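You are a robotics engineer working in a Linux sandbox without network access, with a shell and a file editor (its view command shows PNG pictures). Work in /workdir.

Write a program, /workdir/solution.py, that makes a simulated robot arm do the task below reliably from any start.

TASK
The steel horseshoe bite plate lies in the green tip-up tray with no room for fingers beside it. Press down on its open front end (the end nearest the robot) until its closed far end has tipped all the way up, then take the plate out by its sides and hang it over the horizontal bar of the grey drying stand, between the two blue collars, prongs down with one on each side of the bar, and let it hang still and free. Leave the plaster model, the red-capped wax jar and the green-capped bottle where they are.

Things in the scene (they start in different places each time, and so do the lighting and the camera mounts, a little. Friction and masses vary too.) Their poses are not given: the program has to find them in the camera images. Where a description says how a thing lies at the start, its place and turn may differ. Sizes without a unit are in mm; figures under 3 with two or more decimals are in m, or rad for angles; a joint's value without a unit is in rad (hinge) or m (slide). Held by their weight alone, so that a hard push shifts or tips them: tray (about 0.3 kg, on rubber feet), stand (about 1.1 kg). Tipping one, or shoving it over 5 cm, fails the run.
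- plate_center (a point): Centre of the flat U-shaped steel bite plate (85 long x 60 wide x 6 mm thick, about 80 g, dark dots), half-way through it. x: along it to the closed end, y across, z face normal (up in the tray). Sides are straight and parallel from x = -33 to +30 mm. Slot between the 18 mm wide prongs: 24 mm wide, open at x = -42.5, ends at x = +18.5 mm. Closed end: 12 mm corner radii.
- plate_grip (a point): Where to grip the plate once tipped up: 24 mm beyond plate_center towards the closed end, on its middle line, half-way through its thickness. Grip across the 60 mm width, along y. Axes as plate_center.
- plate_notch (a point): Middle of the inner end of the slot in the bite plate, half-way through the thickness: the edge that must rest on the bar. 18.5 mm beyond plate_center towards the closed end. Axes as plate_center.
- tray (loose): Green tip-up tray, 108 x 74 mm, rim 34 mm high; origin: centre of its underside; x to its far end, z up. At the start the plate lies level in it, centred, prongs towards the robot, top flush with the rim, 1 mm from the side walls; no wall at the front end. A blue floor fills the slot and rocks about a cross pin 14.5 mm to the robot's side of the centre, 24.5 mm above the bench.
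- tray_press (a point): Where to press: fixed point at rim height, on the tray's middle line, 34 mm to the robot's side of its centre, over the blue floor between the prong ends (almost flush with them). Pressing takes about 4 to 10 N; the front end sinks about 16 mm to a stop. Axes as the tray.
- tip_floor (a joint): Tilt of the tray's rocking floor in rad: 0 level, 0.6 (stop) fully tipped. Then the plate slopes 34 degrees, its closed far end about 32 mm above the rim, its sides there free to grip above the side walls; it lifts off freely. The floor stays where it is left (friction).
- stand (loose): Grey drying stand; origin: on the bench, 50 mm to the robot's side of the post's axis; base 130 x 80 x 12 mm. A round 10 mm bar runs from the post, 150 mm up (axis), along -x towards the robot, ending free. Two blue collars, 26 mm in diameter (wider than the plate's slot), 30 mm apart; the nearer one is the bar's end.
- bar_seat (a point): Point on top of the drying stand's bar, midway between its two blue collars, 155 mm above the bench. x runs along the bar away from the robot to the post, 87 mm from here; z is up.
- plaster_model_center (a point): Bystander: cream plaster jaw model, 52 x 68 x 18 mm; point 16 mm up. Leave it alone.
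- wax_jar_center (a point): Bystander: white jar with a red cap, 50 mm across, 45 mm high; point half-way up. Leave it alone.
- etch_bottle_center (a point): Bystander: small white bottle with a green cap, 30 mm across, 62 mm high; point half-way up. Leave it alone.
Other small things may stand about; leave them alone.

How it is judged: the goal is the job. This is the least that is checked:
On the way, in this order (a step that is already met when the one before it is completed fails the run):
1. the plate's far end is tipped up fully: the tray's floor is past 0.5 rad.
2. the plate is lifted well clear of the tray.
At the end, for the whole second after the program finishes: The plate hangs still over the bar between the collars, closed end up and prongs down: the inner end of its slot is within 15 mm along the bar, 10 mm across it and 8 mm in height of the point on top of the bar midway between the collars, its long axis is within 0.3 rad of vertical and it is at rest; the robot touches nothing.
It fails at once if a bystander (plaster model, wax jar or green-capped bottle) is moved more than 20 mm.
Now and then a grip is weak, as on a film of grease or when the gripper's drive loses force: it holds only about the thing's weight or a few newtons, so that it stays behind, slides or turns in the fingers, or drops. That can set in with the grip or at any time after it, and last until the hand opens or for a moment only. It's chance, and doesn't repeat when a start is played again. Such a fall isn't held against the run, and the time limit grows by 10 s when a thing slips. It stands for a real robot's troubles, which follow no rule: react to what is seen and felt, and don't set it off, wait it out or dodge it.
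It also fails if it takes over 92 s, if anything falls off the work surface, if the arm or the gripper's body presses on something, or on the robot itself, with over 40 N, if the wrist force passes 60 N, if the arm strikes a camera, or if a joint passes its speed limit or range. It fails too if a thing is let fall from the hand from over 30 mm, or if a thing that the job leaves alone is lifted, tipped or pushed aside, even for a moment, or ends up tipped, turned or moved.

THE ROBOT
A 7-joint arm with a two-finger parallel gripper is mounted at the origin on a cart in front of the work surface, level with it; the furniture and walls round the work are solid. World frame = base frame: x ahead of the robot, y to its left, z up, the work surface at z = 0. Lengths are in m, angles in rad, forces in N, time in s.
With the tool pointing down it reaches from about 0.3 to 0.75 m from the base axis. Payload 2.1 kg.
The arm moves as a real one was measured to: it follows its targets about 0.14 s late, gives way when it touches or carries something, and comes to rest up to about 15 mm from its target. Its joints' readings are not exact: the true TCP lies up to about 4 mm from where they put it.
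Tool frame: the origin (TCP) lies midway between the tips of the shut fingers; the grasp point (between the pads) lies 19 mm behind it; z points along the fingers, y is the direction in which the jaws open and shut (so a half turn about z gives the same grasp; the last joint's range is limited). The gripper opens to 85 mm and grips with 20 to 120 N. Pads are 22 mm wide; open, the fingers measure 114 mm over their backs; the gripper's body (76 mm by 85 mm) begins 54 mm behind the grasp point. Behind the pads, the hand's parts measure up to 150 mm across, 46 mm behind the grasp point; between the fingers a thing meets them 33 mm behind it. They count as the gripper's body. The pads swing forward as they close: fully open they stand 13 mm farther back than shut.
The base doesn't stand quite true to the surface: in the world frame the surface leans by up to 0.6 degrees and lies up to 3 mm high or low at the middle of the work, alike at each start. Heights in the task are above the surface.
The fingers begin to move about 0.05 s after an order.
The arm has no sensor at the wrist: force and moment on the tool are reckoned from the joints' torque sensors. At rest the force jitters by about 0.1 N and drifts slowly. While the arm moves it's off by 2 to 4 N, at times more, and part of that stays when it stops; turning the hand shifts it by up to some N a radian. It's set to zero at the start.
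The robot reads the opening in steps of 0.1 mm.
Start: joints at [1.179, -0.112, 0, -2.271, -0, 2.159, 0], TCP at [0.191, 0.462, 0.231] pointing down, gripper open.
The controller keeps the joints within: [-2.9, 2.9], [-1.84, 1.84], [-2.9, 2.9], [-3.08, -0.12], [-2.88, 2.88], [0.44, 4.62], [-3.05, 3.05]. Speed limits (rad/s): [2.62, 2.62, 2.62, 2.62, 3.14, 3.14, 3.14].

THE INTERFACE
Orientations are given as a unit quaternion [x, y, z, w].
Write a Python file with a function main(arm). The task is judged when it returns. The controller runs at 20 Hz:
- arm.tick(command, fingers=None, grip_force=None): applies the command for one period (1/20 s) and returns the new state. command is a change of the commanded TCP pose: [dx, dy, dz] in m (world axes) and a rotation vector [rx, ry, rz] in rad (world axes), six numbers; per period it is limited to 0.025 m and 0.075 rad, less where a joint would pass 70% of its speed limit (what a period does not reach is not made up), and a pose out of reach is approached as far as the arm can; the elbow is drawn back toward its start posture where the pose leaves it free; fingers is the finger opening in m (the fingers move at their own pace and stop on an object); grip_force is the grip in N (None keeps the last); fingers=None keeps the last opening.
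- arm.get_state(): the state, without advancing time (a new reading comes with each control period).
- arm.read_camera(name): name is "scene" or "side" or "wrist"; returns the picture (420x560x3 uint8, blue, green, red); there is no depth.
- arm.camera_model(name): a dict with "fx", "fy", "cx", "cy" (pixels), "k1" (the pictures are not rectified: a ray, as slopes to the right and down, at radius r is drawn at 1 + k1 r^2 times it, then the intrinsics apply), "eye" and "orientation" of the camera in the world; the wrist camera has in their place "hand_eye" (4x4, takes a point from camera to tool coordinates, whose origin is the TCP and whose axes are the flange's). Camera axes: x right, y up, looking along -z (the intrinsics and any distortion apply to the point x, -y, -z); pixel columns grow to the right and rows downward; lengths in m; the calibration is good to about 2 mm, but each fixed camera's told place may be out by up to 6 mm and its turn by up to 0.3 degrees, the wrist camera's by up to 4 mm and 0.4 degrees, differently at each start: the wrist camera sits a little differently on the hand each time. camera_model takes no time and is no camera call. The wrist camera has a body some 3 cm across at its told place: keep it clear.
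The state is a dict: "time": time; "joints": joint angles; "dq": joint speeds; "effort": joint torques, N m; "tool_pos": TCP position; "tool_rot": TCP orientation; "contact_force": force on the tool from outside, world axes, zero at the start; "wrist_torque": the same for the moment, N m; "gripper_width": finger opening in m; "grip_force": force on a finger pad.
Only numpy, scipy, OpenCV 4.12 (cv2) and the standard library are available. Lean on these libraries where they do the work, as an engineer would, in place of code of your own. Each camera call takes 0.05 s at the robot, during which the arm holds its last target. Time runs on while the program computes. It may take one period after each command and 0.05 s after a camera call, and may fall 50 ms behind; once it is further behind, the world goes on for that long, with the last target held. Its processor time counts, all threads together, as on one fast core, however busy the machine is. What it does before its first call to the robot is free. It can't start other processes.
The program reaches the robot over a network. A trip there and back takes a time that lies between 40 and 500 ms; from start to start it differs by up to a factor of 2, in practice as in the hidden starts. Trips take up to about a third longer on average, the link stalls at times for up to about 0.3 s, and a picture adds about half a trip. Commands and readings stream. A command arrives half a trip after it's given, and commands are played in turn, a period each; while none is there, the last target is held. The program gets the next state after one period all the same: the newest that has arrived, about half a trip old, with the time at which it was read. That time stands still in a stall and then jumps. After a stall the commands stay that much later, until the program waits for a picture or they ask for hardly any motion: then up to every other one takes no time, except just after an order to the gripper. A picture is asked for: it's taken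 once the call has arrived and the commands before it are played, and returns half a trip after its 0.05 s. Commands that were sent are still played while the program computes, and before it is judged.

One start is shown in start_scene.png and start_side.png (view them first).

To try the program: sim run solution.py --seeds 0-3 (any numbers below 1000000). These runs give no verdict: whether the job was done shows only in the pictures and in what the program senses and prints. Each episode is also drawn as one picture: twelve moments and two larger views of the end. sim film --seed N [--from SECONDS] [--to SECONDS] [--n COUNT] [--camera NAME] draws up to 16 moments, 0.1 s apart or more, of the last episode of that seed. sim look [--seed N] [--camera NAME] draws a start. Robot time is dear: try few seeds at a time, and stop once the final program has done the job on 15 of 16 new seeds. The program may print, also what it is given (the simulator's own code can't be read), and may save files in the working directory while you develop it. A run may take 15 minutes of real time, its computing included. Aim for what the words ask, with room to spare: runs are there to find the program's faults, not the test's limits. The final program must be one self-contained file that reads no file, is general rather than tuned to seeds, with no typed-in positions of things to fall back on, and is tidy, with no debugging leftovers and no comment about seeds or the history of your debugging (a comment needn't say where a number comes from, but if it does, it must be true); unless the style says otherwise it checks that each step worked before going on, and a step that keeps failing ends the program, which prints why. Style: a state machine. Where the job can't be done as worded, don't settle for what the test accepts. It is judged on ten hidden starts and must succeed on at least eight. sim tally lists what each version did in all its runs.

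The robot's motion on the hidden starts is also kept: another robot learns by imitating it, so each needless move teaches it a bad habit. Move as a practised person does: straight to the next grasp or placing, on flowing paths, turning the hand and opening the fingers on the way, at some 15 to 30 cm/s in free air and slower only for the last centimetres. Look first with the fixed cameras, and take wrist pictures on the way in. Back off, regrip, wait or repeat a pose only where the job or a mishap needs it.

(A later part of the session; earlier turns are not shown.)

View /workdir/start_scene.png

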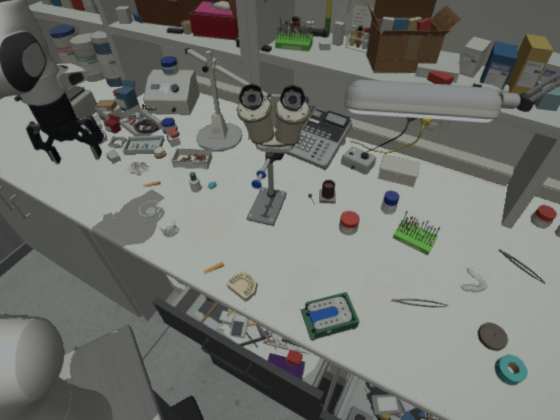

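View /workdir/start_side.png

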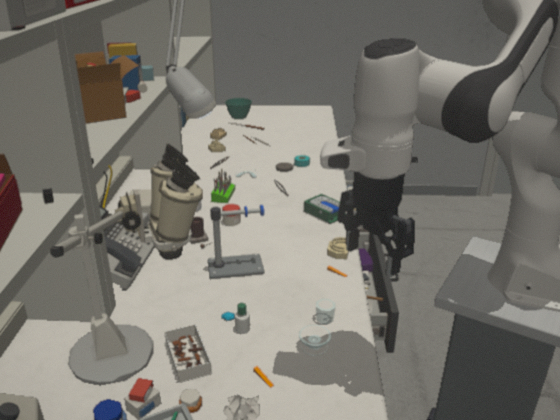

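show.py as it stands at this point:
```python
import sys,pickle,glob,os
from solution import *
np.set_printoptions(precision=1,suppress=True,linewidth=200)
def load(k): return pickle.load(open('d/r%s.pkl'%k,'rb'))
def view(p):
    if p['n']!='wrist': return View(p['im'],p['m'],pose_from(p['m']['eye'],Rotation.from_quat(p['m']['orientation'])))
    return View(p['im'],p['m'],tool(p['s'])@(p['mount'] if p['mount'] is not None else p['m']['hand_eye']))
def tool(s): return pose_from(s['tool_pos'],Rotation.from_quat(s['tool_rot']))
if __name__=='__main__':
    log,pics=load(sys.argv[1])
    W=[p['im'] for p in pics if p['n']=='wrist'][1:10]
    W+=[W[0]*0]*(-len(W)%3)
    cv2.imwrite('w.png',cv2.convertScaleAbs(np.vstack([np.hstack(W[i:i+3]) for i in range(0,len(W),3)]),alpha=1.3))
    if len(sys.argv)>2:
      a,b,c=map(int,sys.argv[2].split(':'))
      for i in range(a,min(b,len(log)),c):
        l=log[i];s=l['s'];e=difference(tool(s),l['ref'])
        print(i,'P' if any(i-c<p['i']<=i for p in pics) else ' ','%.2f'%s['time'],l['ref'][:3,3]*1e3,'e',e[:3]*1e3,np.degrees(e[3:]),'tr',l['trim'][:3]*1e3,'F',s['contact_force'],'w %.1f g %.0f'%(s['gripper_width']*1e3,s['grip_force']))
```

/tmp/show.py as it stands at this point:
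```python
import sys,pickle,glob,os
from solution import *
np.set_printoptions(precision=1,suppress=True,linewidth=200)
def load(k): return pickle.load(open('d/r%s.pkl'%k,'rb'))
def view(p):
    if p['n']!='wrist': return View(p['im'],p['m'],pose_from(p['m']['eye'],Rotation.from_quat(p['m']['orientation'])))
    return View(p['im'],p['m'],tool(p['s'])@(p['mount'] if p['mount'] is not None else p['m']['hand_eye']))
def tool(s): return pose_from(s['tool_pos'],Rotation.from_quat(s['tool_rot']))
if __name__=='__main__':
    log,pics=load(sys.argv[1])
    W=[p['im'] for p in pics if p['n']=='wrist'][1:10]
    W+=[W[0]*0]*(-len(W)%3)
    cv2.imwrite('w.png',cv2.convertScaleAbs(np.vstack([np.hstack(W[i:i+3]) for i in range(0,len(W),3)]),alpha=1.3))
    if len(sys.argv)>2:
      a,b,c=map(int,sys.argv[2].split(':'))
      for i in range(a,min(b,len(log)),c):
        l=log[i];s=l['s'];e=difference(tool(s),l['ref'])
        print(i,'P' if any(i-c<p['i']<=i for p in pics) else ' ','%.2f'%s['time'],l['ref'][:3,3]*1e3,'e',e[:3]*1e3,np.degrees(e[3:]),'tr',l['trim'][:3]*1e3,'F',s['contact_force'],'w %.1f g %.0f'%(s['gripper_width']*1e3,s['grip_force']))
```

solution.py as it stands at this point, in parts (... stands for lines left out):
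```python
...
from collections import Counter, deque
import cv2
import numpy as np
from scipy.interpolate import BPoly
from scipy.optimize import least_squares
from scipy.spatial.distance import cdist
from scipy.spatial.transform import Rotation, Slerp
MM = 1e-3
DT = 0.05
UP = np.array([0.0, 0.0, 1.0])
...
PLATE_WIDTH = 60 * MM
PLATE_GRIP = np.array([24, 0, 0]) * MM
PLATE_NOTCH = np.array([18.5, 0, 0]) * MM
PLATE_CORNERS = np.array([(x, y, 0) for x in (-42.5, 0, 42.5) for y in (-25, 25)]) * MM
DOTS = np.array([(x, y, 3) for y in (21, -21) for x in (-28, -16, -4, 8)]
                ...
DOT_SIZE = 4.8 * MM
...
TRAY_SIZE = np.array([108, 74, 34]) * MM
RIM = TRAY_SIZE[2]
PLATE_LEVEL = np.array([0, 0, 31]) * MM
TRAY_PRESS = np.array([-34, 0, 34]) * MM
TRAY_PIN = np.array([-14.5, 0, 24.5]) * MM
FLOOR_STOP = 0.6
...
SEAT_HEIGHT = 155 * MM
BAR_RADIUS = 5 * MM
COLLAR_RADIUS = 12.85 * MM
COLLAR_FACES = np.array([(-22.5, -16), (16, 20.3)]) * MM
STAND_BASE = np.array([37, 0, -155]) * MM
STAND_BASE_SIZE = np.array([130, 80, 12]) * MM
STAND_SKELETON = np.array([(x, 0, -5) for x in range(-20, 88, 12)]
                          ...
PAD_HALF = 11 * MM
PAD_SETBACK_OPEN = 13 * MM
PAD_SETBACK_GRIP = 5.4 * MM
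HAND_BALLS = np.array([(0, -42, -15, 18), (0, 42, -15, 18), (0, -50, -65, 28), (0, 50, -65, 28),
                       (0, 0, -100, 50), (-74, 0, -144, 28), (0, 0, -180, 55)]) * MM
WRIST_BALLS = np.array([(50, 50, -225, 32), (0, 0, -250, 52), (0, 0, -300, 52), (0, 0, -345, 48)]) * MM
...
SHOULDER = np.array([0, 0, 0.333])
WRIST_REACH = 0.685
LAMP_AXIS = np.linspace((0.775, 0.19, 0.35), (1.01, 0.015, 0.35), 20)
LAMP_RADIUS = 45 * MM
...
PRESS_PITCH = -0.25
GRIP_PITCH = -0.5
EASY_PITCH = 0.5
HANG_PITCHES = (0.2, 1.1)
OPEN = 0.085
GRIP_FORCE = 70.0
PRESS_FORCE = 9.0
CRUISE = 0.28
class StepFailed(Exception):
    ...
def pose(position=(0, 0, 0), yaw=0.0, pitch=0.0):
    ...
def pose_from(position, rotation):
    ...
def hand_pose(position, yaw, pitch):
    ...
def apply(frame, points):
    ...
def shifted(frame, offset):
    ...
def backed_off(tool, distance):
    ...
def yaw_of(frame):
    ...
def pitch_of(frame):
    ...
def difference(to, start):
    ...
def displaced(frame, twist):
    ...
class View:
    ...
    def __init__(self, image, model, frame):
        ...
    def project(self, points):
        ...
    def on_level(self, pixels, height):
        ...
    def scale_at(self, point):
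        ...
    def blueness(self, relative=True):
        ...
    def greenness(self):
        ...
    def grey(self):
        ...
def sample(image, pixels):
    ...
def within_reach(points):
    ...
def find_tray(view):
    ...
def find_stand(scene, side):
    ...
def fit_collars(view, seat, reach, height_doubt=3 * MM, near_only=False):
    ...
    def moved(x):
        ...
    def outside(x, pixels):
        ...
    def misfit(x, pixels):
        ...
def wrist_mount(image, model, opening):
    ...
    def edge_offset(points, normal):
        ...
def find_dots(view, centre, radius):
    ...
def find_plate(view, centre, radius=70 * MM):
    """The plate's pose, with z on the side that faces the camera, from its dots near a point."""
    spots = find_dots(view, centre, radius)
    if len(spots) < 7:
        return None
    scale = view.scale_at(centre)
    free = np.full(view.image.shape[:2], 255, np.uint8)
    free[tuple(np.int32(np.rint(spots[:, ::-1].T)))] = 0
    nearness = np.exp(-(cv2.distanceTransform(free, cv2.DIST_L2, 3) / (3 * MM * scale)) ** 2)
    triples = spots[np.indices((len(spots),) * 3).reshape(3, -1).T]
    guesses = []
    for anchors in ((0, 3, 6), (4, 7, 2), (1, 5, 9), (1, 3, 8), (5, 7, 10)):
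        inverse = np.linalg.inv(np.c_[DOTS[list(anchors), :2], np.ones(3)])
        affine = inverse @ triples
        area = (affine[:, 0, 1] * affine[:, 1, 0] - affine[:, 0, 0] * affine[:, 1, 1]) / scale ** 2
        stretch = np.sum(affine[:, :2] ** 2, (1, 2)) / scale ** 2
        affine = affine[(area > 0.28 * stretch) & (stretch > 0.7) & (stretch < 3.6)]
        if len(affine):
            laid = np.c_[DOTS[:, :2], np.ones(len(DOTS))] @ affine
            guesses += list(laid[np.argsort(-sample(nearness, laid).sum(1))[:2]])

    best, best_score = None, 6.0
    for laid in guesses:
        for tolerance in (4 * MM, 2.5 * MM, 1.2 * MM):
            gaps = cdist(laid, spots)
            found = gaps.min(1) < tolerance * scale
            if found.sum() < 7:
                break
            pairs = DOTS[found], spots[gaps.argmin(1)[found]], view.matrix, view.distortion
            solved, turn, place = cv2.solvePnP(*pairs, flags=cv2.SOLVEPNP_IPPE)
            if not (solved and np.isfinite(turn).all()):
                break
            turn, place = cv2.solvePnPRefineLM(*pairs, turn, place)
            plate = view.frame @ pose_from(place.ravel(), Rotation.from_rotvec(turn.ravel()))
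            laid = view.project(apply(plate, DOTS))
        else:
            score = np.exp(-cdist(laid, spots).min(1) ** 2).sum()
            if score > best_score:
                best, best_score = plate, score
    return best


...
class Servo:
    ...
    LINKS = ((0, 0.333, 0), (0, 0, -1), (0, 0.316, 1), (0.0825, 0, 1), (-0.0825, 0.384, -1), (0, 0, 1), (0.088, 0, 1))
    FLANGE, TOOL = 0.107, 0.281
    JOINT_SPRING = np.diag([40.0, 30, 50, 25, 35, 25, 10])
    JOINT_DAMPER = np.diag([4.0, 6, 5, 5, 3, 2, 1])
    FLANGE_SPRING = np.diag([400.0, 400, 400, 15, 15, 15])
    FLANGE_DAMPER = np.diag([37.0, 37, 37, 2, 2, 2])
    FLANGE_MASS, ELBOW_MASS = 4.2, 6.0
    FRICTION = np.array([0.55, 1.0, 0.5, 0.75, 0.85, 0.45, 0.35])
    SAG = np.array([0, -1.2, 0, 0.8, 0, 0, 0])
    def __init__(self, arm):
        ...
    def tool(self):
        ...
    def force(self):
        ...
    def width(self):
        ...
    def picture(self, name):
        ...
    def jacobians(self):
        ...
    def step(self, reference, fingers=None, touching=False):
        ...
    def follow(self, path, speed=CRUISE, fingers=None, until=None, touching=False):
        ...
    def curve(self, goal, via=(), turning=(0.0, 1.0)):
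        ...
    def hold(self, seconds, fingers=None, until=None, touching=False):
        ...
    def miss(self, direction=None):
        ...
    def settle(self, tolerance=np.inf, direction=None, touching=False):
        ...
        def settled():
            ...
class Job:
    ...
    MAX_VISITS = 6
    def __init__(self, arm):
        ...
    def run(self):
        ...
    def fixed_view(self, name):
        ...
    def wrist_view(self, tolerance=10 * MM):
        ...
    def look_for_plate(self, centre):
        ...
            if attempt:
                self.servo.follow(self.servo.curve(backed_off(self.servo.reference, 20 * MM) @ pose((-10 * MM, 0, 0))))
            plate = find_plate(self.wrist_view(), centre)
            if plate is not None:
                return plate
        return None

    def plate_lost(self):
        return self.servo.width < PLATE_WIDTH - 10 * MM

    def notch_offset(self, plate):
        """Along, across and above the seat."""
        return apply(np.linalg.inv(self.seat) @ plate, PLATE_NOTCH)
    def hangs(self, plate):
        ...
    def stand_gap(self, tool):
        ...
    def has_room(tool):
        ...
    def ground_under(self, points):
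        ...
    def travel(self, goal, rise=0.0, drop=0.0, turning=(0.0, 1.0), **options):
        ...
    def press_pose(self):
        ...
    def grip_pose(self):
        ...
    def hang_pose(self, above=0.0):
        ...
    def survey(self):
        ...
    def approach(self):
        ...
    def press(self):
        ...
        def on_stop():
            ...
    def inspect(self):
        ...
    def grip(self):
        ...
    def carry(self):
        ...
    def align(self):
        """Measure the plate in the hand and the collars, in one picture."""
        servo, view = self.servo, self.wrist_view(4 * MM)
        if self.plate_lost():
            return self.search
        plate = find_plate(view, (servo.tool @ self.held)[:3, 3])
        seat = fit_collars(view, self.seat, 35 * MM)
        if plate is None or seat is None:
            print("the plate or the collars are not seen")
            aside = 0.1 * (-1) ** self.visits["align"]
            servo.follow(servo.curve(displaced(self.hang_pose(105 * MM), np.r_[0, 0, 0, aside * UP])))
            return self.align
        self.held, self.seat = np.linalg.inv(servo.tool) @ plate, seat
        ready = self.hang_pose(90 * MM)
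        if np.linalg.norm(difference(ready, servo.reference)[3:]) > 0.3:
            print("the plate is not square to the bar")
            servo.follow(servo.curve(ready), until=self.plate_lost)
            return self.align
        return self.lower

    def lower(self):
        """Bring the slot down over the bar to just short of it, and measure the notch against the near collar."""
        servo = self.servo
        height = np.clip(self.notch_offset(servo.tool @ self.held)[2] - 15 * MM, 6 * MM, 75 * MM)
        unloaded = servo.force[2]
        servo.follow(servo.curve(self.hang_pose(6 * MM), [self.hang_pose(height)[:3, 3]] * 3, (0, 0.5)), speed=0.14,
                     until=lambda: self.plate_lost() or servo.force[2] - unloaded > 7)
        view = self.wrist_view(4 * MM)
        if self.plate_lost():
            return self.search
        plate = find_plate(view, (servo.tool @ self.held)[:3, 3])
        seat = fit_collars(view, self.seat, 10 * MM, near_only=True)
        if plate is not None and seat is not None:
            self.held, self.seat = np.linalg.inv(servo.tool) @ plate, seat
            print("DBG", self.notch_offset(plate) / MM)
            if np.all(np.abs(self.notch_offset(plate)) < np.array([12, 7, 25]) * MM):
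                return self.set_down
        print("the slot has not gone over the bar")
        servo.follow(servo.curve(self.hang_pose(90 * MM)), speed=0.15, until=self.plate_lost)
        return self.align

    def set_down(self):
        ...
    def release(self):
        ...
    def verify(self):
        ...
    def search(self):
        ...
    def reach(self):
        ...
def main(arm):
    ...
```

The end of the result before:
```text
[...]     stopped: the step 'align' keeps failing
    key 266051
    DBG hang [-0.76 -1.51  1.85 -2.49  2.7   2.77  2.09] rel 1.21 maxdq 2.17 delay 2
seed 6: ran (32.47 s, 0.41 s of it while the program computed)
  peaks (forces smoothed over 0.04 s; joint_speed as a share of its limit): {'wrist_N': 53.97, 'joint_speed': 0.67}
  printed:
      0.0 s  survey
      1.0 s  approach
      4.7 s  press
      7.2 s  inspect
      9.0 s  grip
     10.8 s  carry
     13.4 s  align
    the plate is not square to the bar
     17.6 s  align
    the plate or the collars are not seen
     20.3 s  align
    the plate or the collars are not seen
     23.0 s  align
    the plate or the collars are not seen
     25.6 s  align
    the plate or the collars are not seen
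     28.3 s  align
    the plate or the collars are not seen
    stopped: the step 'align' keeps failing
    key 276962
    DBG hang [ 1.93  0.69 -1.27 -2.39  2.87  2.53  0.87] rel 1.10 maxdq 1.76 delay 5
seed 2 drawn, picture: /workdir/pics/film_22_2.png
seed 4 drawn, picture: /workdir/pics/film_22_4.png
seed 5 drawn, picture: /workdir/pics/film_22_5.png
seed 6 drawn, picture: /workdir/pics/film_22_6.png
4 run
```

```bash
cd /workdir; cat > al.py <<'E'
from show import *
o=[]
for k in sys.argv[1:]:
    log,pics=load(k);W=[p for p in pics if p['held'] is not None][:2]
    for p in W:
        v=view(p);c=(tool(p['s'])@p['held'])[:3,3];sp=find_dots(v,c,.07);P=find_plate(v,c);S=fit_collars(v,p['seat'],.035)
        print(k,len(sp),None if P is None else difference(P,tool(p['s'])@p['held'])*1e3,S is not None)
        im=cv2.convertScaleAbs(cv2.resize(p['im'][40:360,180:380],None,fx=3,fy=3,interpolation=cv2.INTER_CUBIC),alpha=2)
        for u in sp: cv2.circle(im,np.int32((u-(180,40)+.5)*3),3,(0,0,255),-1)
        o.append(im)
cv2.imwrite('z.png',np.vstack([np.hstack(o[::2]),np.hstack(o[1::2])]))
E
python3 al.py 254510 266051 276962
```

View /workdir/z.png

```text
254510 17 None True
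254510 17 None True
266051 20 None True
266051 22 None True
276962 15 [   0.1   -0.1  -19.9 2505.3 1889.3  -12.6] True
276962 14 [ -0.1  -0.1  -1.  -10.6  15.    1.6] False
```

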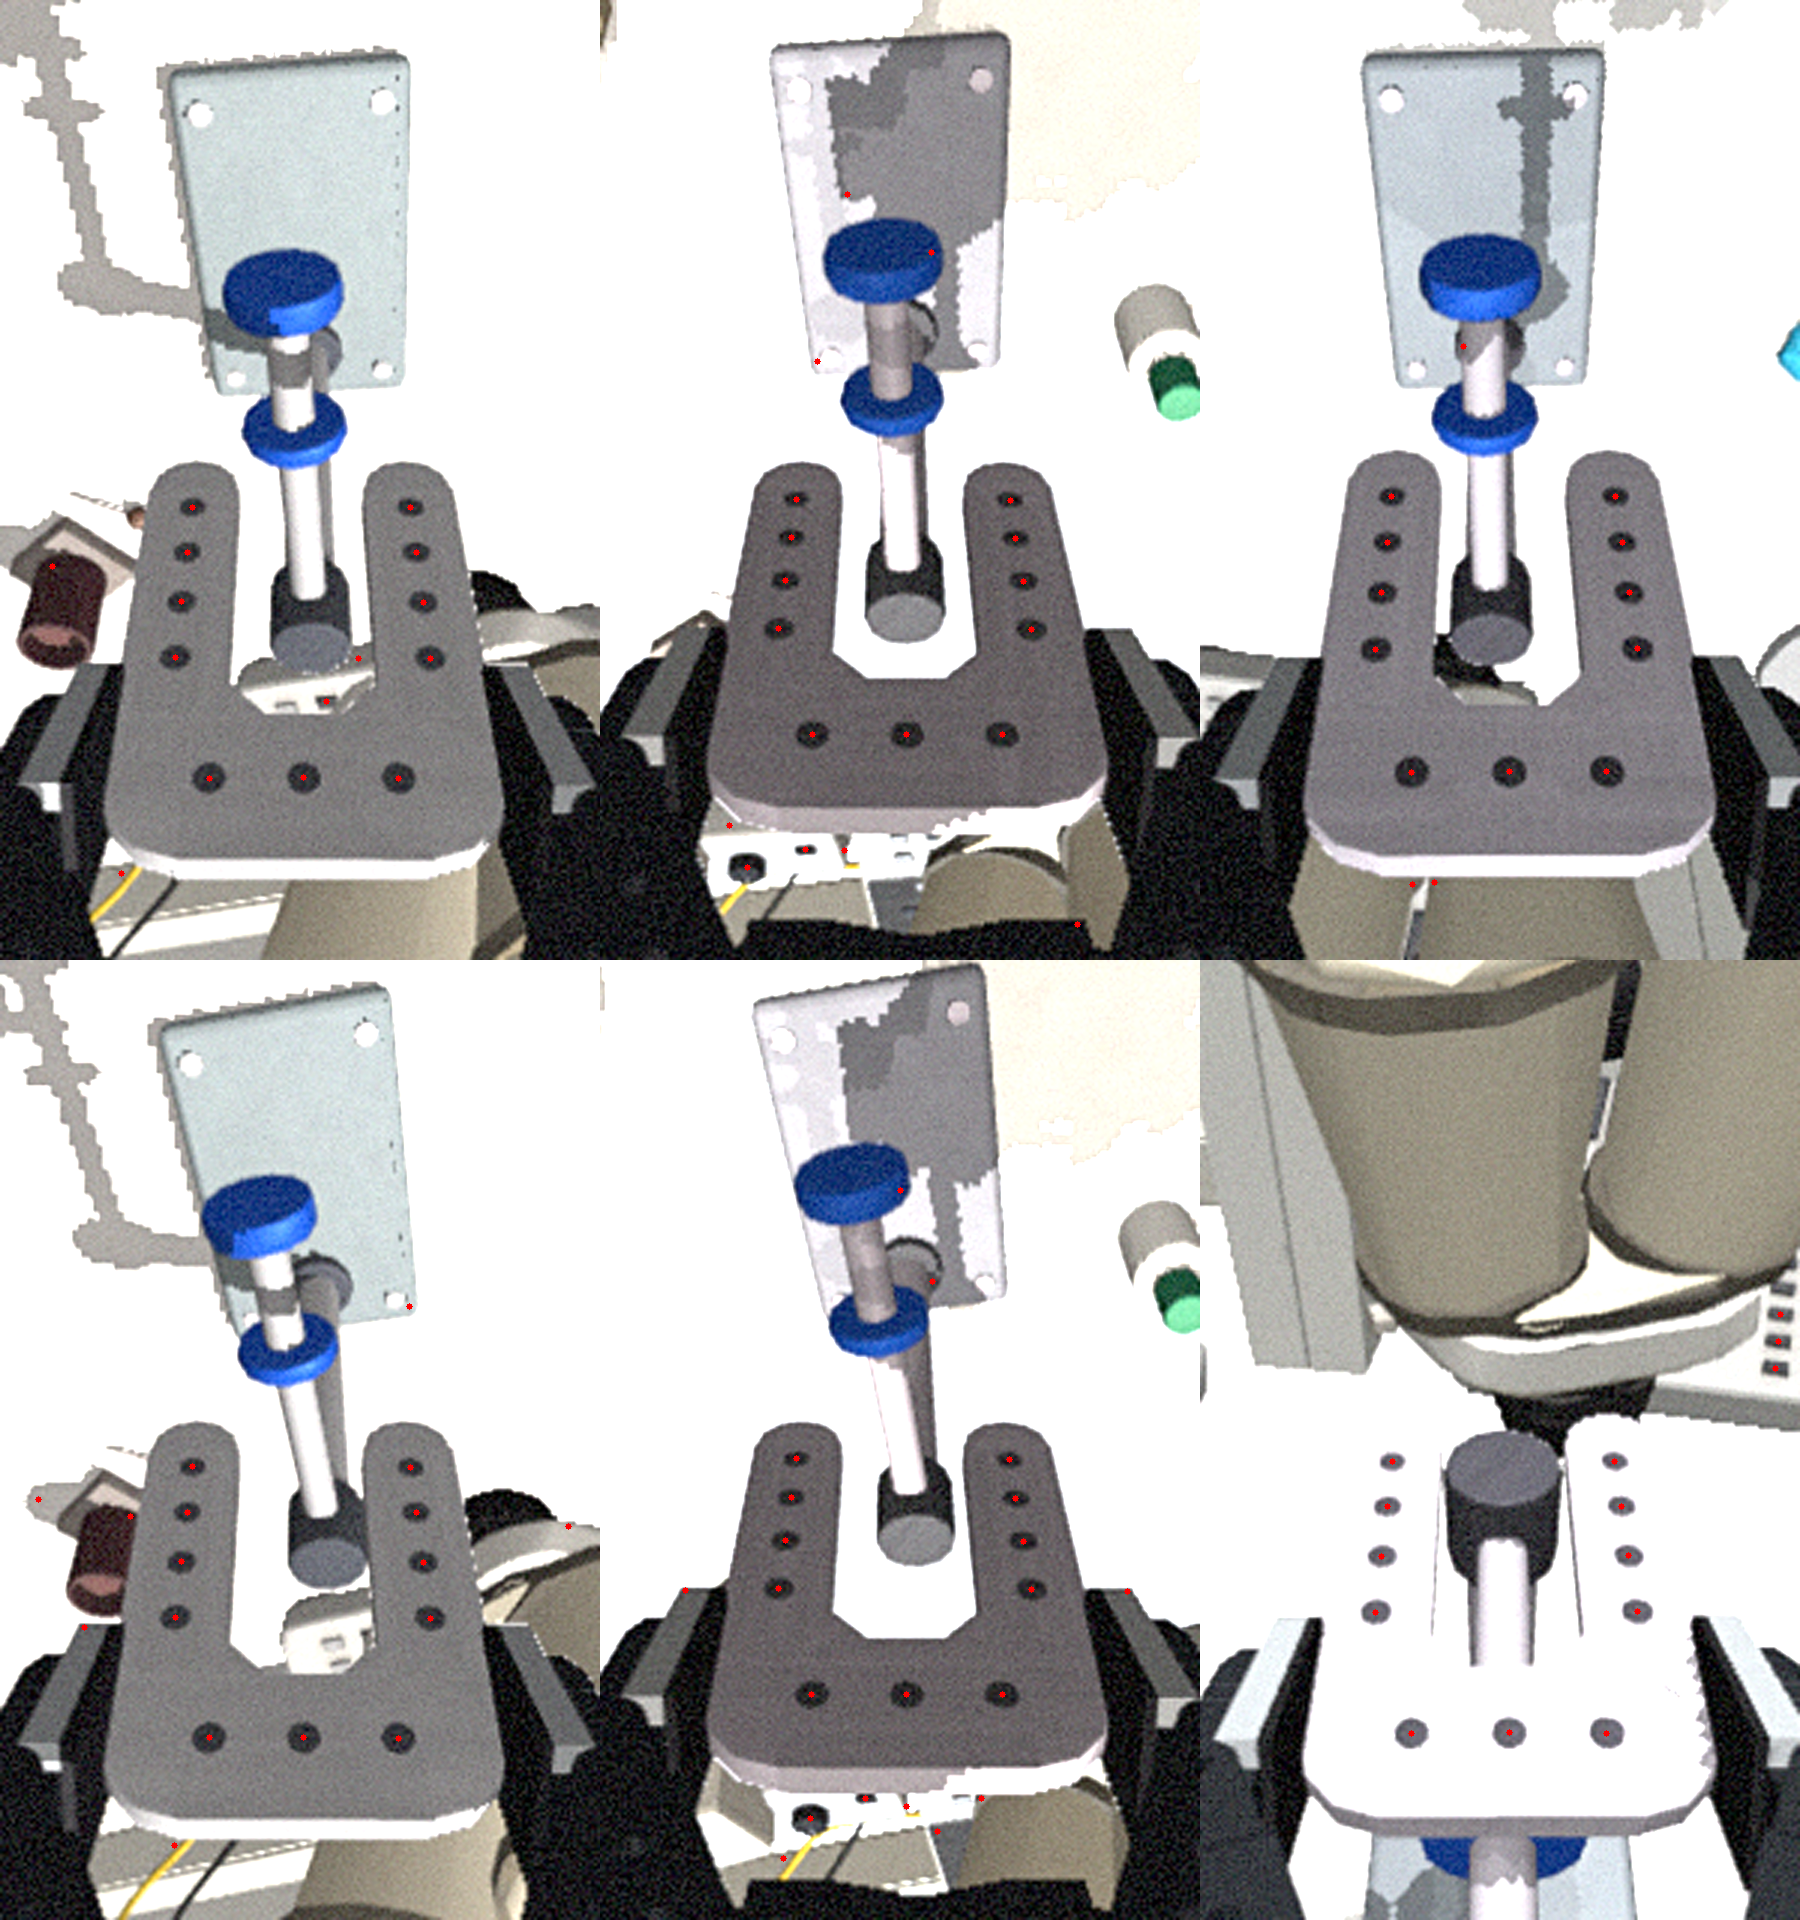

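```bash
cd /workdir; python3 - <<'E'
s=open('solution.py').read()
def rep(a,b):
    global s
    assert s.count(a)==1,a
    s=s.replace(a,b)
def between(a,b,new):
    global s
    i=s.index(a);j=s.index(b,i);s=s[:i]+new+s[j:]
between("    best, best_score = None, 6.0","\n\n# ------",'''    best, best_score, tried = None, 6.0, set()
    for laid in guesses:
        for tolerance in (5 * MM, 3 * MM, 1.2 * MM):
            gaps = cdist(laid, spots)
            nearest = gaps.argmin(1)
            found = (gaps.min(1) < tolerance * scale) & (gaps.argmin(0)[nearest] == np.arange(len(DOTS)))
            match = (tolerance, *np.where(found, nearest, -1))
            if found.sum() < 6 or match in tried:
                break
            tried.add(match)
            pairs = DOTS[found], spots[nearest[found]], view.matrix, view.distortion
            solved, turn, place = cv2.solvePnP(*pairs, flags=cv2.SOLVEPNP_SQPNP)
            if not solved:
                break
            turn, place = cv2.solvePnPRefineLM(*pairs, turn, place)
            plate = view.frame @ pose_from(place.ravel(), Rotation.from_rotvec(turn.ravel()))
            laid = view.project(apply(plate, DOTS))
        else:
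            fits = np.exp(-cdist(laid, spots).min(1) ** 2)
            # The prongs' dots alone fit just as well with the plate turned end for end.
            if fits.sum() > best_score and fits[DOTS[:, 0] > PLATE_NOTCH[0]].sum() > 1.2:
                best, best_score = plate, fits.sum()
    return best
''')
rep("(3 * MM * scale)) ** 2)","(4 * MM * scale)) ** 2)")
rep(".sum(1))[:2]])",".sum(1))[:4]])")
rep('''    def plate_lost(self):''','''    def plate_in_hand(self, view):
        """The held plate in the tool frame, or None if nothing is seen that lies squarely between the pads."""
        tool = self.servo.tool
        plate = find_plate(view, (tool @ self.held)[:3, 3])
        if plate is None:
            return None
        held = np.linalg.inv(tool) @ plate
        return held if held[1, 1] < -np.cos(0.35) and abs(held[1, 3]) < 10 * MM else None

    def plate_lost(self):''')
rep('''        plate = find_plate(view, (servo.tool @ self.held)[:3, 3])
        seat = fit_collars(view, self.seat, 35 * MM)
        if plate is None or seat is None:''','''        held, seat = self.plate_in_hand(view), fit_collars(view, self.seat, 35 * MM)
        if held is None or seat is None:''')
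rep('''        self.held, self.seat = np.linalg.inv(servo.tool) @ plate, seat
        ready''','''        self.held, self.seat = held, seat
        ready''')
rep('''        plate = find_plate(view, (servo.tool @ self.held)[:3, 3])
        seat = fit_collars(view, self.seat, 10 * MM, near_only=True)
        if plate is not None and seat is not None:
            self.held, self.seat = np.linalg.inv(servo.tool) @ plate, seat
            print("DBG", self.notch_offset(plate) / MM)
            if np.all(np.abs(self.notch_offset(plate))''','''        held, seat = self.plate_in_hand(view), fit_collars(view, self.seat, 10 * MM, near_only=True)
        if held is not None and seat is not None:
            self.held, self.seat = held, seat
            print("DBG", self.notch_offset(servo.tool @ held) / MM)
            if np.all(np.abs(self.notch_offset(servo.tool @ held))''')
open('solution.py','w').write(s)
E
cat > all.py <<'E'
from show import *
import time,solution as S
np.set_printoptions(precision=2)
for f in sorted(glob.glob('d/r*.pkl')):
    log,pics=pickle.load(open(f,'rb'));out=[]
    for p in [p for p in pics if p['n']=='wrist'][1:]:
        v=view(p);c=(tool(p['s'])@p['held'])[:3,3] if p['held'] is not None else p['plate'][:3,3] if p['plate'] is not None else apply(p['tray'],PLATE_LEVEL)
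        t=time.time();P=find_plate(v,c);t=time.time()-t
        if P is None: out.append('NONE');continue
        n=np.exp(-cdist(v.project(apply(P,DOTS)),find_dots(v,c,.07)).min(1)**2).sum()
        out.append('%.1f/%dms'%(n,t*1e3)+(' h%.2f'%np.arcsin((np.linalg.inv(tool(p['s']))@P)[2,0]) if p['held'] is not None else ''))
    print(f,*out,sep=' | ')
E
python3 all.py
```

```text
d/r254510.pkl | 11.0/48ms | 11.0/37ms | 10.9/44ms h-1.10 | 10.9/41ms h-1.10 | 10.9/43ms h-1.10 | 10.9/44ms h-1.10 | 10.9/37ms h-1.10 | 11.0/41ms h-1.10
d/r259143.pkl | 10.5/38ms | 11.0/39ms | 11.0/47ms h-0.81 | 11.0/48ms h-0.81 | NONE | NONE | NONE | NONE | NONE | NONE
d/r264078.pkl | 11.0/37ms | 11.0/36ms | 10.9/47ms h-0.81 | 10.9/43ms h-0.81 | 10.9/47ms | 10.9/44ms | 10.9/40ms | 10.9/43ms
d/r266051.pkl | 10.7/41ms | 10.9/55ms | 10.9/46ms h-1.21 | 10.9/55ms h-1.21 | 10.9/52ms h-1.21 | 10.9/42ms h-1.21 | 10.9/45ms h-1.21 | 11.0/43ms h-1.16 | 11.0/44ms h-1.21
d/r270608.pkl | 11.0/41ms | 10.9/41ms | 10.9/42ms h-0.98 | 10.9/48ms h-0.97 | 10.8/39ms | 10.9/42ms | 10.9/38ms
d/r275324.pkl | 10.8/39ms | 10.0/39ms | 10.9/56ms h-0.81 | 11.0/45ms h-0.81 | 11.0/50ms | 10.9/52ms | 10.9/50ms | 10.9/55ms
d/r276962.pkl | 11.0/37ms | 11.0/35ms | 11.0/36ms h-1.10 | 11.0/36ms h-1.12 | 11.0/35ms h-1.12 | 11.0/34ms h-1.12 | 11.0/35ms h-1.12 | 11.0/35ms h-1.12
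```

```bash
cd /workdir; python3 show.py 266051 140:235:2; python3 show.py 276962 140:200:2 | cut -c1-200; python3 -c "
from show import *
np.set_printoptions(precision=3)
for k in ('266051','276962','254510'):
  log,pics=load(k);p=[p for p in pics if p['held'] is not None][0];print(p['held'][:3,3],np.arcsin(p['held'][2,0]),pitch_of(p['plate']),(np.linalg.inv(tool(p['s']))@find_plate(view(p),(tool(p['s'])@p['held'])[:3,3]))[:3,3])"
```

```text
140   7.97 [589.5 -44.   69.8] e [-8.8  4.9  3.5] [ 0.2 -0.  -0.2] tr [-0.3 -0.2  0.3] F [ 5.5 -2.4 -1.8] w 62.9 g 0
142   8.07 [590.3 -44.3  69.7] e [-3.6  1.9 -0.2] [ 0.1  0.2 -0.2] tr [-0.3 -0.2  0.3] F [ 5.4 -2.3 -0.7] w 76.9 g 0
144   8.18 [590.3 -44.3  69.7] e [-0.4  0.6 -1.9] [ 0.1  0.2 -0.1] tr [-0.3 -0.3  0.4] F [ 4.6 -1.7 -0.2] w 85.0 g 0
146 P 8.50 [589.4 -44.   68.2] e [ 1.6  0.2 -0.4] [0.1 0.1 0. ] tr [-0.4 -0.3  0.7] F [ 4.7 -1.7 -0.4] w 85.0 g 0
148   8.60 [586.  -43.1  62.9] e [ 5.  -0.8  4.9] [ 0.1  0.1 -0. ] tr [-0.6 -0.4  0.8] F [ 4.6 -1.6 -0.4] w 81.6 g 0
150   8.70 [581.3 -41.6  54.9] e [ 9.  -2.3 12.1] [ 0.1  0.1 -0.1] tr [-0.7 -0.4  0.8] F [ 5.6 -2.3  0.8] w 74.1 g 0
152   8.80 [577.5 -40.1  47.6] e [10.1 -3.2 14.7] [ 0.   0.1 -0. ] tr [-0.7 -0.4  0.9] F [ 4.8 -2.7  0.9] w 74.0 g 0
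154   8.90 [574.9 -39.1  42.6] e [ 8.5 -2.8 11.6] [-0.1  0.1  0.1] tr [-0.8 -0.3  0.9] F [ 5.3 -4.  -0.6] w 74.0 g 0
156   9.00 [573.8 -38.6  40.4] e [ 5.7 -1.3  5.7] [-0.1  0.   0.1] tr [-0.9 -0.3  0.9] F [ 4.8 -3.3 -1.1] w 74.0 g 0
158   9.10 [573.7 -38.6  40.1] e [ 3.  -0.2  0.4] [-0.1 -0.   0.1] tr [-1.1 -0.4  1.1] F [ 5.2 -2.  -0.7] w 74.0 g 0
160   9.20 [573.7 -38.6  40.1] e [ 1.6 -0.2 -1.9] [-0.1 -0.   0. ] tr [-1.4 -0.4  1.2] F [ 6.4 -1.7  0.2] w 74.0 g 0
162   9.30 [573.7 -38.6  40.1] e [ 1.4 -0.5 -1.9] [-0.1 -0.  -0. ] tr [-1.6 -0.3  1.5] F [ 6.3 -1.9  0.9] w 74.0 g 0
164   9.40 [573.7 -38.6  40.1] e [ 1.5 -0.6 -1.2] [-0.1 -0.1 -0.1] tr [-1.8 -0.3  1.7] F [ 6.3 -2.2  0.8] w 74.0 g 0
166   9.50 [573.7 -38.6  40.1] e [ 1.6 -0.5 -0.6] [ 0.  -0.1 -0.1] tr [-1.9 -0.2  1.8] F [ 6.1 -2.5  0.6] w 74.0 g 0
168   9.60 [573.7 -38.6  40.1] e [ 1.4 -0.3 -0.2] [ 0.1 -0.1 -0.1] tr [-1.9 -0.2  1.8] F [ 6.  -2.6  0.7] w 74.0 g 0
170   9.70 [573.7 -38.6  40.1] e [ 1.2 -0.2  0. ] [ 0.1 -0.1 -0.1] tr [-1.9 -0.2  1.8] F [ 6.3 -2.3  0.6] w 63.5 g 0
172   9.80 [573.7 -38.6  40.6] e [ 1.7 -0.4  0.7] [ 0.1 -0.3 -0.1] tr [-2.  -0.2  1.8] F [ 6.3 -2.2  0.1] w 58.0 g 75
174   9.90 [573.7 -38.6  44.5] e [ 1.1 -0.4 -3.2] [ 0.1 -0.2 -0. ] tr [-2.2 -0.1  1.6] F [ 6.7 -2.3  0.1] w 58.0 g 75
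176   10.00 [573.7 -38.5  55. ] e [  1.2  -0.5 -13.6] [ 0.1 -0.2  0. ] tr [-2.3 -0.1  1.7] F [ 6.6 -2.5 -1.3] w 58.0 g 75
178   10.10 [573.5 -38.1  72.5] e [  1.6  -0.8 -28.8] [ 0.1 -0.3  0. ] tr [-2.4 -0.1  1.7] F [ 6.8 -2.5 -2.9] w 58.0 g 75
180   10.20 [572.6 -35.9  96.3] e [  1.9  -2.4 -43.6] [ 0.2  0.2 -0.2] tr [-2.4 -0.1  1.7] F [ 6.3 -2.6 -3. ] w 59.3 g 25
182   10.30 [570.5 -30.6 120.9] e [  3.3  -6.7 -51. ] [ 0.4  2.4 -1.4] tr [-2.4 -0.1  1.7] F [ 6.9 -3.9 -4.6] w 57.9 g 75
184   10.40 [567.2 -22.5 141.9] e [  6.1 -12.3 -46.7] [ 0.7  5.2 -2.9] tr [-2.4 -0.1  1.7] F [ 6.  -3.9 -3.3] w 57.9 g 75
186   10.50 [563.  -12.2 159.5] e [ 10.1 -17.1 -35.8] [ 0.8  7.1 -4.1] tr [-2.4 -0.1  1.7] F [ 6.3 -1.3 -3.3] w 57.9 g 75
188   10.60 [558.2  -0.2 174.5] e [ 13.2 -20.4 -25.2] [ 1.1  7.8 -4.5] tr [-2.4 -0.1  1.7] F [ 5.8 -3.9 -1.9] w 57.9 g 75
190   10.70 [552.7  13.2 187.3] e [ 14.9 -23.2 -17.7] [ 1.3  8.  -4.6] tr [-2.4 -0.1  1.7] F [ 6.1 -3.8 -0.4] w 57.9 g 75
192   10.80 [546.8  27.9 198.5] e [ 15.  -25.4 -13.5] [ 1.3  8.  -4.6] tr [-2.4 -0.1  1.7] F [ 4.2 -2.2  1.2] w 57.9 g 75
194   10.90 [540.4  43.7 208.2] e [ 14.4 -27.1 -11.6] [ 1.3  8.  -4.4] tr [-2.4 -0.1  1.7] F [ 4.1 -3.4  0.5] w 57.9 g 75
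196   11.00 [533.7  60.4 216.7] e [ 13.9 -28.5 -10.7] [ 1.1  7.9 -4.2] tr [-2.4 -0.1  1.7] F [ 4.2 -2.6 -2.4] w 57.9 g 75
198   11.10 [526.5  78.1 224.1] e [ 13.7 -30.3  -9.9] [ 0.9  7.8 -4. ] tr [-2.4 -0.1  1.7] F [ 4.8 -2.3 -1.2] w 57.9 g 75
200   11.20 [519.   96.6 230.5] e [ 13.9 -32.1  -8.9] [ 0.7  7.5 -3.9] tr [-2.4 -0.1  1.7] F [ 4.8 -3.1 -0.5] w 57.9 g 75
202   11.30 [511.2 116.  235.9] e [ 14.2 -33.6  -7.5] [ 0.5  7.3 -3.7] tr [-2.4 -0.1  1.7] F [ 3.8 -1.  -1.7] w 57.9 g 75
204   11.40 [503.  136.2 240.4] e [ 14.4 -34.9  -6. ] [ 0.4  6.9 -3.5] tr [-2.4 -0.1  1.7] F [ 2.3 -1.2 -1. ] w 57.9 g 75
206   11.50 [494.6 157.2 244. ] e [ 14.5 -36.4  -4.5] [ 0.4  6.6 -3. ] tr [-2.4 -0.1  1.7] F [ 1.  -2.7 -0.9] w 57.9 g 75
208   11.60 [485.7 179.  246.6] e [ 14.4 -38.   -3. ] [ 0.4  6.2 -2.6] tr [-2.4 -0.1  1.7] F [ 2.7 -0.9 -0.3] w 57.9 g 75
210   11.70 [476.6 201.7 248.1] e [ 14.2 -39.1  -1.5] [ 0.6  5.8 -2.7] tr [-2.4 -0.1  1.7] F [ 1.8 -0.6 -0.1] w 57.9 g 75
212   11.80 [467.5 224.2 248.3] e [ 13.7 -40.6   0.4] [ 0.4  5.1 -2.3] tr [-2.4 -0.1  1.7] F [-0.6 -2.5 -0.8] w 57.9 g 75
214   11.90 [459.3 244.5 247.1] e [ 12.5 -39.9   2.5] [-0.1  3.9 -1.8] tr [-2.4 -0.1  1.7] F [ 0.9 -1.8 -0.8] w 57.9 g 75
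216   12.00 [452.8 260.5 244.9] e [  9.7 -34.6   4.1] [-0.3  2.3 -1. ] tr [-2.4 -0.1  1.7] F [ 1.7 -1.4  1.3] w 57.9 g 75
218   12.10 [448.4 271.4 242.6] e [  5.8 -26.4   4.5] [-0.4  1.  -0.3] tr [-2.4 -0.1  1.7] F [ 1.4 -0.8 -1.5] w 57.9 g 75
220   12.20 [445.6 278.2 240.4] e [  1.6 -18.9   4.8] [-0.5  0.3 -0.1] tr [-2.4 -0.1  1.7] F [ 0.7 -0.4 -0.6] w 57.9 g 75
222   12.30 [444.  282.2 238.9] e [ -1.7 -13.6   4.9] [-0.5 -0.  -0.1] tr [-2.2 -0.   1.6] F [-0.5 -2.3 -0.4] w 57.9 g 75
224   12.40 [443.5 283.5 238.3] e [-3.7 -9.6  3.6] [-0.6 -0.1 -0.1] tr [-1.8  0.2  1.6] F [ 0.4 -2.3 -1.2] w 57.9 g 75
226   12.50 [443.5 283.5 238.3] e [-4.1 -6.3  2.4] [-0.6 -0.1 -0.2] tr [-1.   0.4  1.5] F [ 0.8 -1.9 -1.5] w 57.9 g 75
228   12.60 [443.5 283.5 238.3] e [-3.5 -4.2  1.8] [-0.5 -0.1 -0.1] tr [-0.4  0.9  1.3] F [-0.1 -2.6 -0.1] w 57.9 g 75
230   12.70 [443.5 283.5 238.3] e [-2.8 -3.   1.4] [-0.4 -0.  -0.1] tr [0.1 1.4 1.1] F [-0.1 -3.  -0.2] w 57.9 g 75
232 P 13.07 [443.5 283.5 238.7] e [-0.9 -1.3  0.1] [-0.2  0.1  0. ] tr [0.3 1.7 1. ] F [-0.2 -2.4  0. ] w 57.9 g 75
234   13.18 [443.5 283.5 241.4] e [-0.8 -1.1 -2.8] [-0.2  0.2  0.7] tr [0.5 1.8 0.9] F [-0.5 -2.7 -0.3] w 57.9 g 75
140   8.47 [573.1  10.2  70.7] e [-10.6   3.7   3.2] [ 0.3 -0.  -0.2] tr [-0.2 -0.   0.4] F [-0.2 -2.3 -1. ] w 64.1 g 0
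142   8.57 [573.1  10.2  70.7] e [-4.1  1.4 -0.5] [ 0.2  0.2 -0.1] tr [-0.2 -0.1  0.3] F [-0.3 -2.5 -0. ] w 77.9 g 0
144   8.68 [573.1  10.2  70.7] e [-0.6  0.6 -2. ] [ 0.1  0.2 -0.1] tr [-0.3 -0.2  0.5] F [-0.5 -1.6 -0.9] w 85.0 g 0
146 P 9.14 [572.2  10.2  69.2] e [ 1.6  0.1 -0.2] [0.1 0.1 0. ] tr [-0.4 -0.2  0.6] F [-0.7 -1.8 -0.3] w 85.0 g 0
148   9.24 [568.8  10.2  63.8] e [ 5.1 -0.   5.2] [0.1 0.1 0. ] tr [-0.4 -0.2  0.8] F [-0.8 -2.1 -0.6] w 85.0 g 0
150   9.34 [563.9  10.5  55.7] e [ 9.9 -0.4 13.3] [0.1 0.1 0. ] tr [-0.5 -0.2  0.9] F [-0.5 -2.3 -0.6] w 80.5 g 0
152   9.44 [559.9  11.2  48.4] e [13.1 -1.  19.3] [0.1 0.1 0.1] tr [-0.5 -0.2  0.9] F [ 0.6 -3.2 -0.1] w 74.0 g 0
154   9.54 [557.2  11.6  43.3] e [12.9 -1.3 19.2] [0.1 0.1 0. ] tr [-0.6 -0.2  1. ] F [ 0.8 -3.5  1.1] w 74.0 g 0
156   9.64 [556.   11.8  41.1] e [ 9.9 -0.5 13.4] [0.2 0.1 0. ] tr [-0.6 -0.2  1. ] F [ 1.3 -3.7 -0.3] w 74.0 g 0
158   9.74 [555.8  11.8  40.8] e [6.  0.6 5.8] [ 0.2 -0.   0. ] tr [-0.8 -0.3  1.1] F [ 0.4 -3.4 -1.2] w 74.0 g 0
160   9.84 [555.8  11.8  40.8] e [3.1 0.7 0.4] [ 0.2 -0.   0.1] tr [-0.9 -0.4  1.3] F [ 0.1 -3.1 -1.4] w 74.0 g 0
162   9.94 [555.8  11.8  40.8] e [ 1.8  0.6 -1.8] [ 0.1 -0.   0.1] tr [-1.1 -0.5  1.4] F [-0.7 -2.4 -1.8] w 74.0 g 0
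164   10.04 [555.8  11.8  40.8] e [ 1.7  0.3 -1.7] [ 0.1 -0.1  0.1] tr [-1.3 -0.5  1.6] F [-0.3 -1.7 -1.4] w 74.0 g 0
166   10.14 [555.8  11.8  40.8] e [ 2.  -0.1 -1.1] [ 0.1 -0.1  0. ] tr [-1.5 -0.5  1.7] F [-0.7 -1.7 -0.7] w 74.0 g 0
168   10.24 [555.8  11.8  40.8] e [ 2.1 -0.3 -0.6] [ 0.1 -0.2  0. ] tr [-1.7 -0.5  1.8] F [-0.5 -2.  -0.7] w 74.0 g 0
170   10.34 [555.8  11.8  40.8] e [ 2.  -0.4 -0.3] [ 0.1 -0.2  0. ] tr [-1.9 -0.5  1.9] F [-0.7 -2.1 -0.8] w 74.0 g 0
172   10.44 [555.8  11.8  40.8] e [ 1.7 -0.4 -0.2] [ 0.1 -0.1  0. ] tr [-2.  -0.4  1.9] F [-0.9 -2.2 -0.9] w 74.0 g 0
174   10.54 [555.8  11.8  40.8] e [ 1.5 -0.3 -0.1] [ 0.1 -0.1  0. ] tr [-2.  -0.4  1.9] F [-0.7 -2.1 -0.8] w 74.0 g 0
176   10.64 [555.8  11.8  40.8] e [ 1.2 -0.3 -0. ] [ 0.1 -0.1  0. ] tr [-2.  -0.4  1.9] F [-1.  -2.2 -0.5] w 74.0 g 0
178   10.74 [555.8  11.8  40.8] e [ 1.  -0.2  0. ] [ 0.1 -0.1  0. ] tr [-2.  -0.4  1.9] F [-1.3 -2.  -0.4] w 62.4 g 0
180   10.84 [555.8  11.8  41.2] e [ 1.6 -0.2  0.8] [ 0.1 -0.2 -0. ] tr [-2.1 -0.4  1.9] F [-0.8 -2.3 -1.2] w 58.0 g 75
182   10.94 [555.8  11.9  45.1] e [ 1.  -0.3 -3.3] [ 0.  -0.2 -0. ] tr [-2.2 -0.4  1.7] F [-0.6 -2.7 -0.6] w 58.0 g 75
184   11.04 [555.8  11.9  55.6] e [  1.2  -0.3 -13.9] [ 0.  -0.2 -0. ] tr [-2.3 -0.4  1.7] F [-1.  -2.7 -1. ] w 58.0 g 75
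186   11.14 [555.7  12.3  73.1] e [  1.4  -0.8 -31.2] [ 0.  -0.2 -0. ] tr [-2.4 -0.4  1.6] F [-1.3 -2.7 -2.4] w 58.0 g 75
188   11.24 [555.3  14.4  96.9] e [  1.9  -2.7 -52.1] [-0.   0.1 -0.3] tr [-2.4 -0.4  1.6] F [-0.9 -3.2 -2.2] w 58.0 g 75
190   11.34 [554.4  19.3 121.2] e [  2.1  -7.3 -66.9] [-0.5  2.3 -1.9] tr [-2.4 -0.4  1.6] F [-0.6 -3.6 -2.7] w 58.0 g 75
192   11.44 [553.   26.8 141.9] e [  2.6 -13.8 -69.7] [-1.2  5.5 -4.2] tr [-2.4 -0.4  1.6] F [-0.  -3.2 -3.6] w 58.0 g 75
194   11.54 [551.2  36.1 159.1] e [  4.3 -20.4 -61.2] [-1.9  8.6 -6.5] tr [-2.4 -0.4  1.6] F [ 0.5 -3.9 -3.7] w 58.0 g 75
196   11.64 [549.1  47.1 173.8] e [  7.6 -25.3 -48.1] [-2.3 10.2 -7.8] tr [-2.4 -0.4  1.6] F [ 0.5 -4.8 -1.3] w 58.0 g 75
198   11.74 [546.7  59.4 186.5] e [  9.5 -28.9 -36.3] [-2.2 11.  -8.3] tr [-2.4 -0.4  1.6] F [ 0.9 -2.5 -0.6] w 58.0 g 75
[-0.012  0.     0.007] -1.0934505796724219 0.5963431142487697 [-0.009  0.     0.009]
[-0.012  0.     0.007] -1.096814706742199 0.5999163256285868 [-0.012  0.     0.007]
[-0.012  0.     0.007] -1.0954573854756855 0.5982749841894912 [-0.012  0.     0.007]
```

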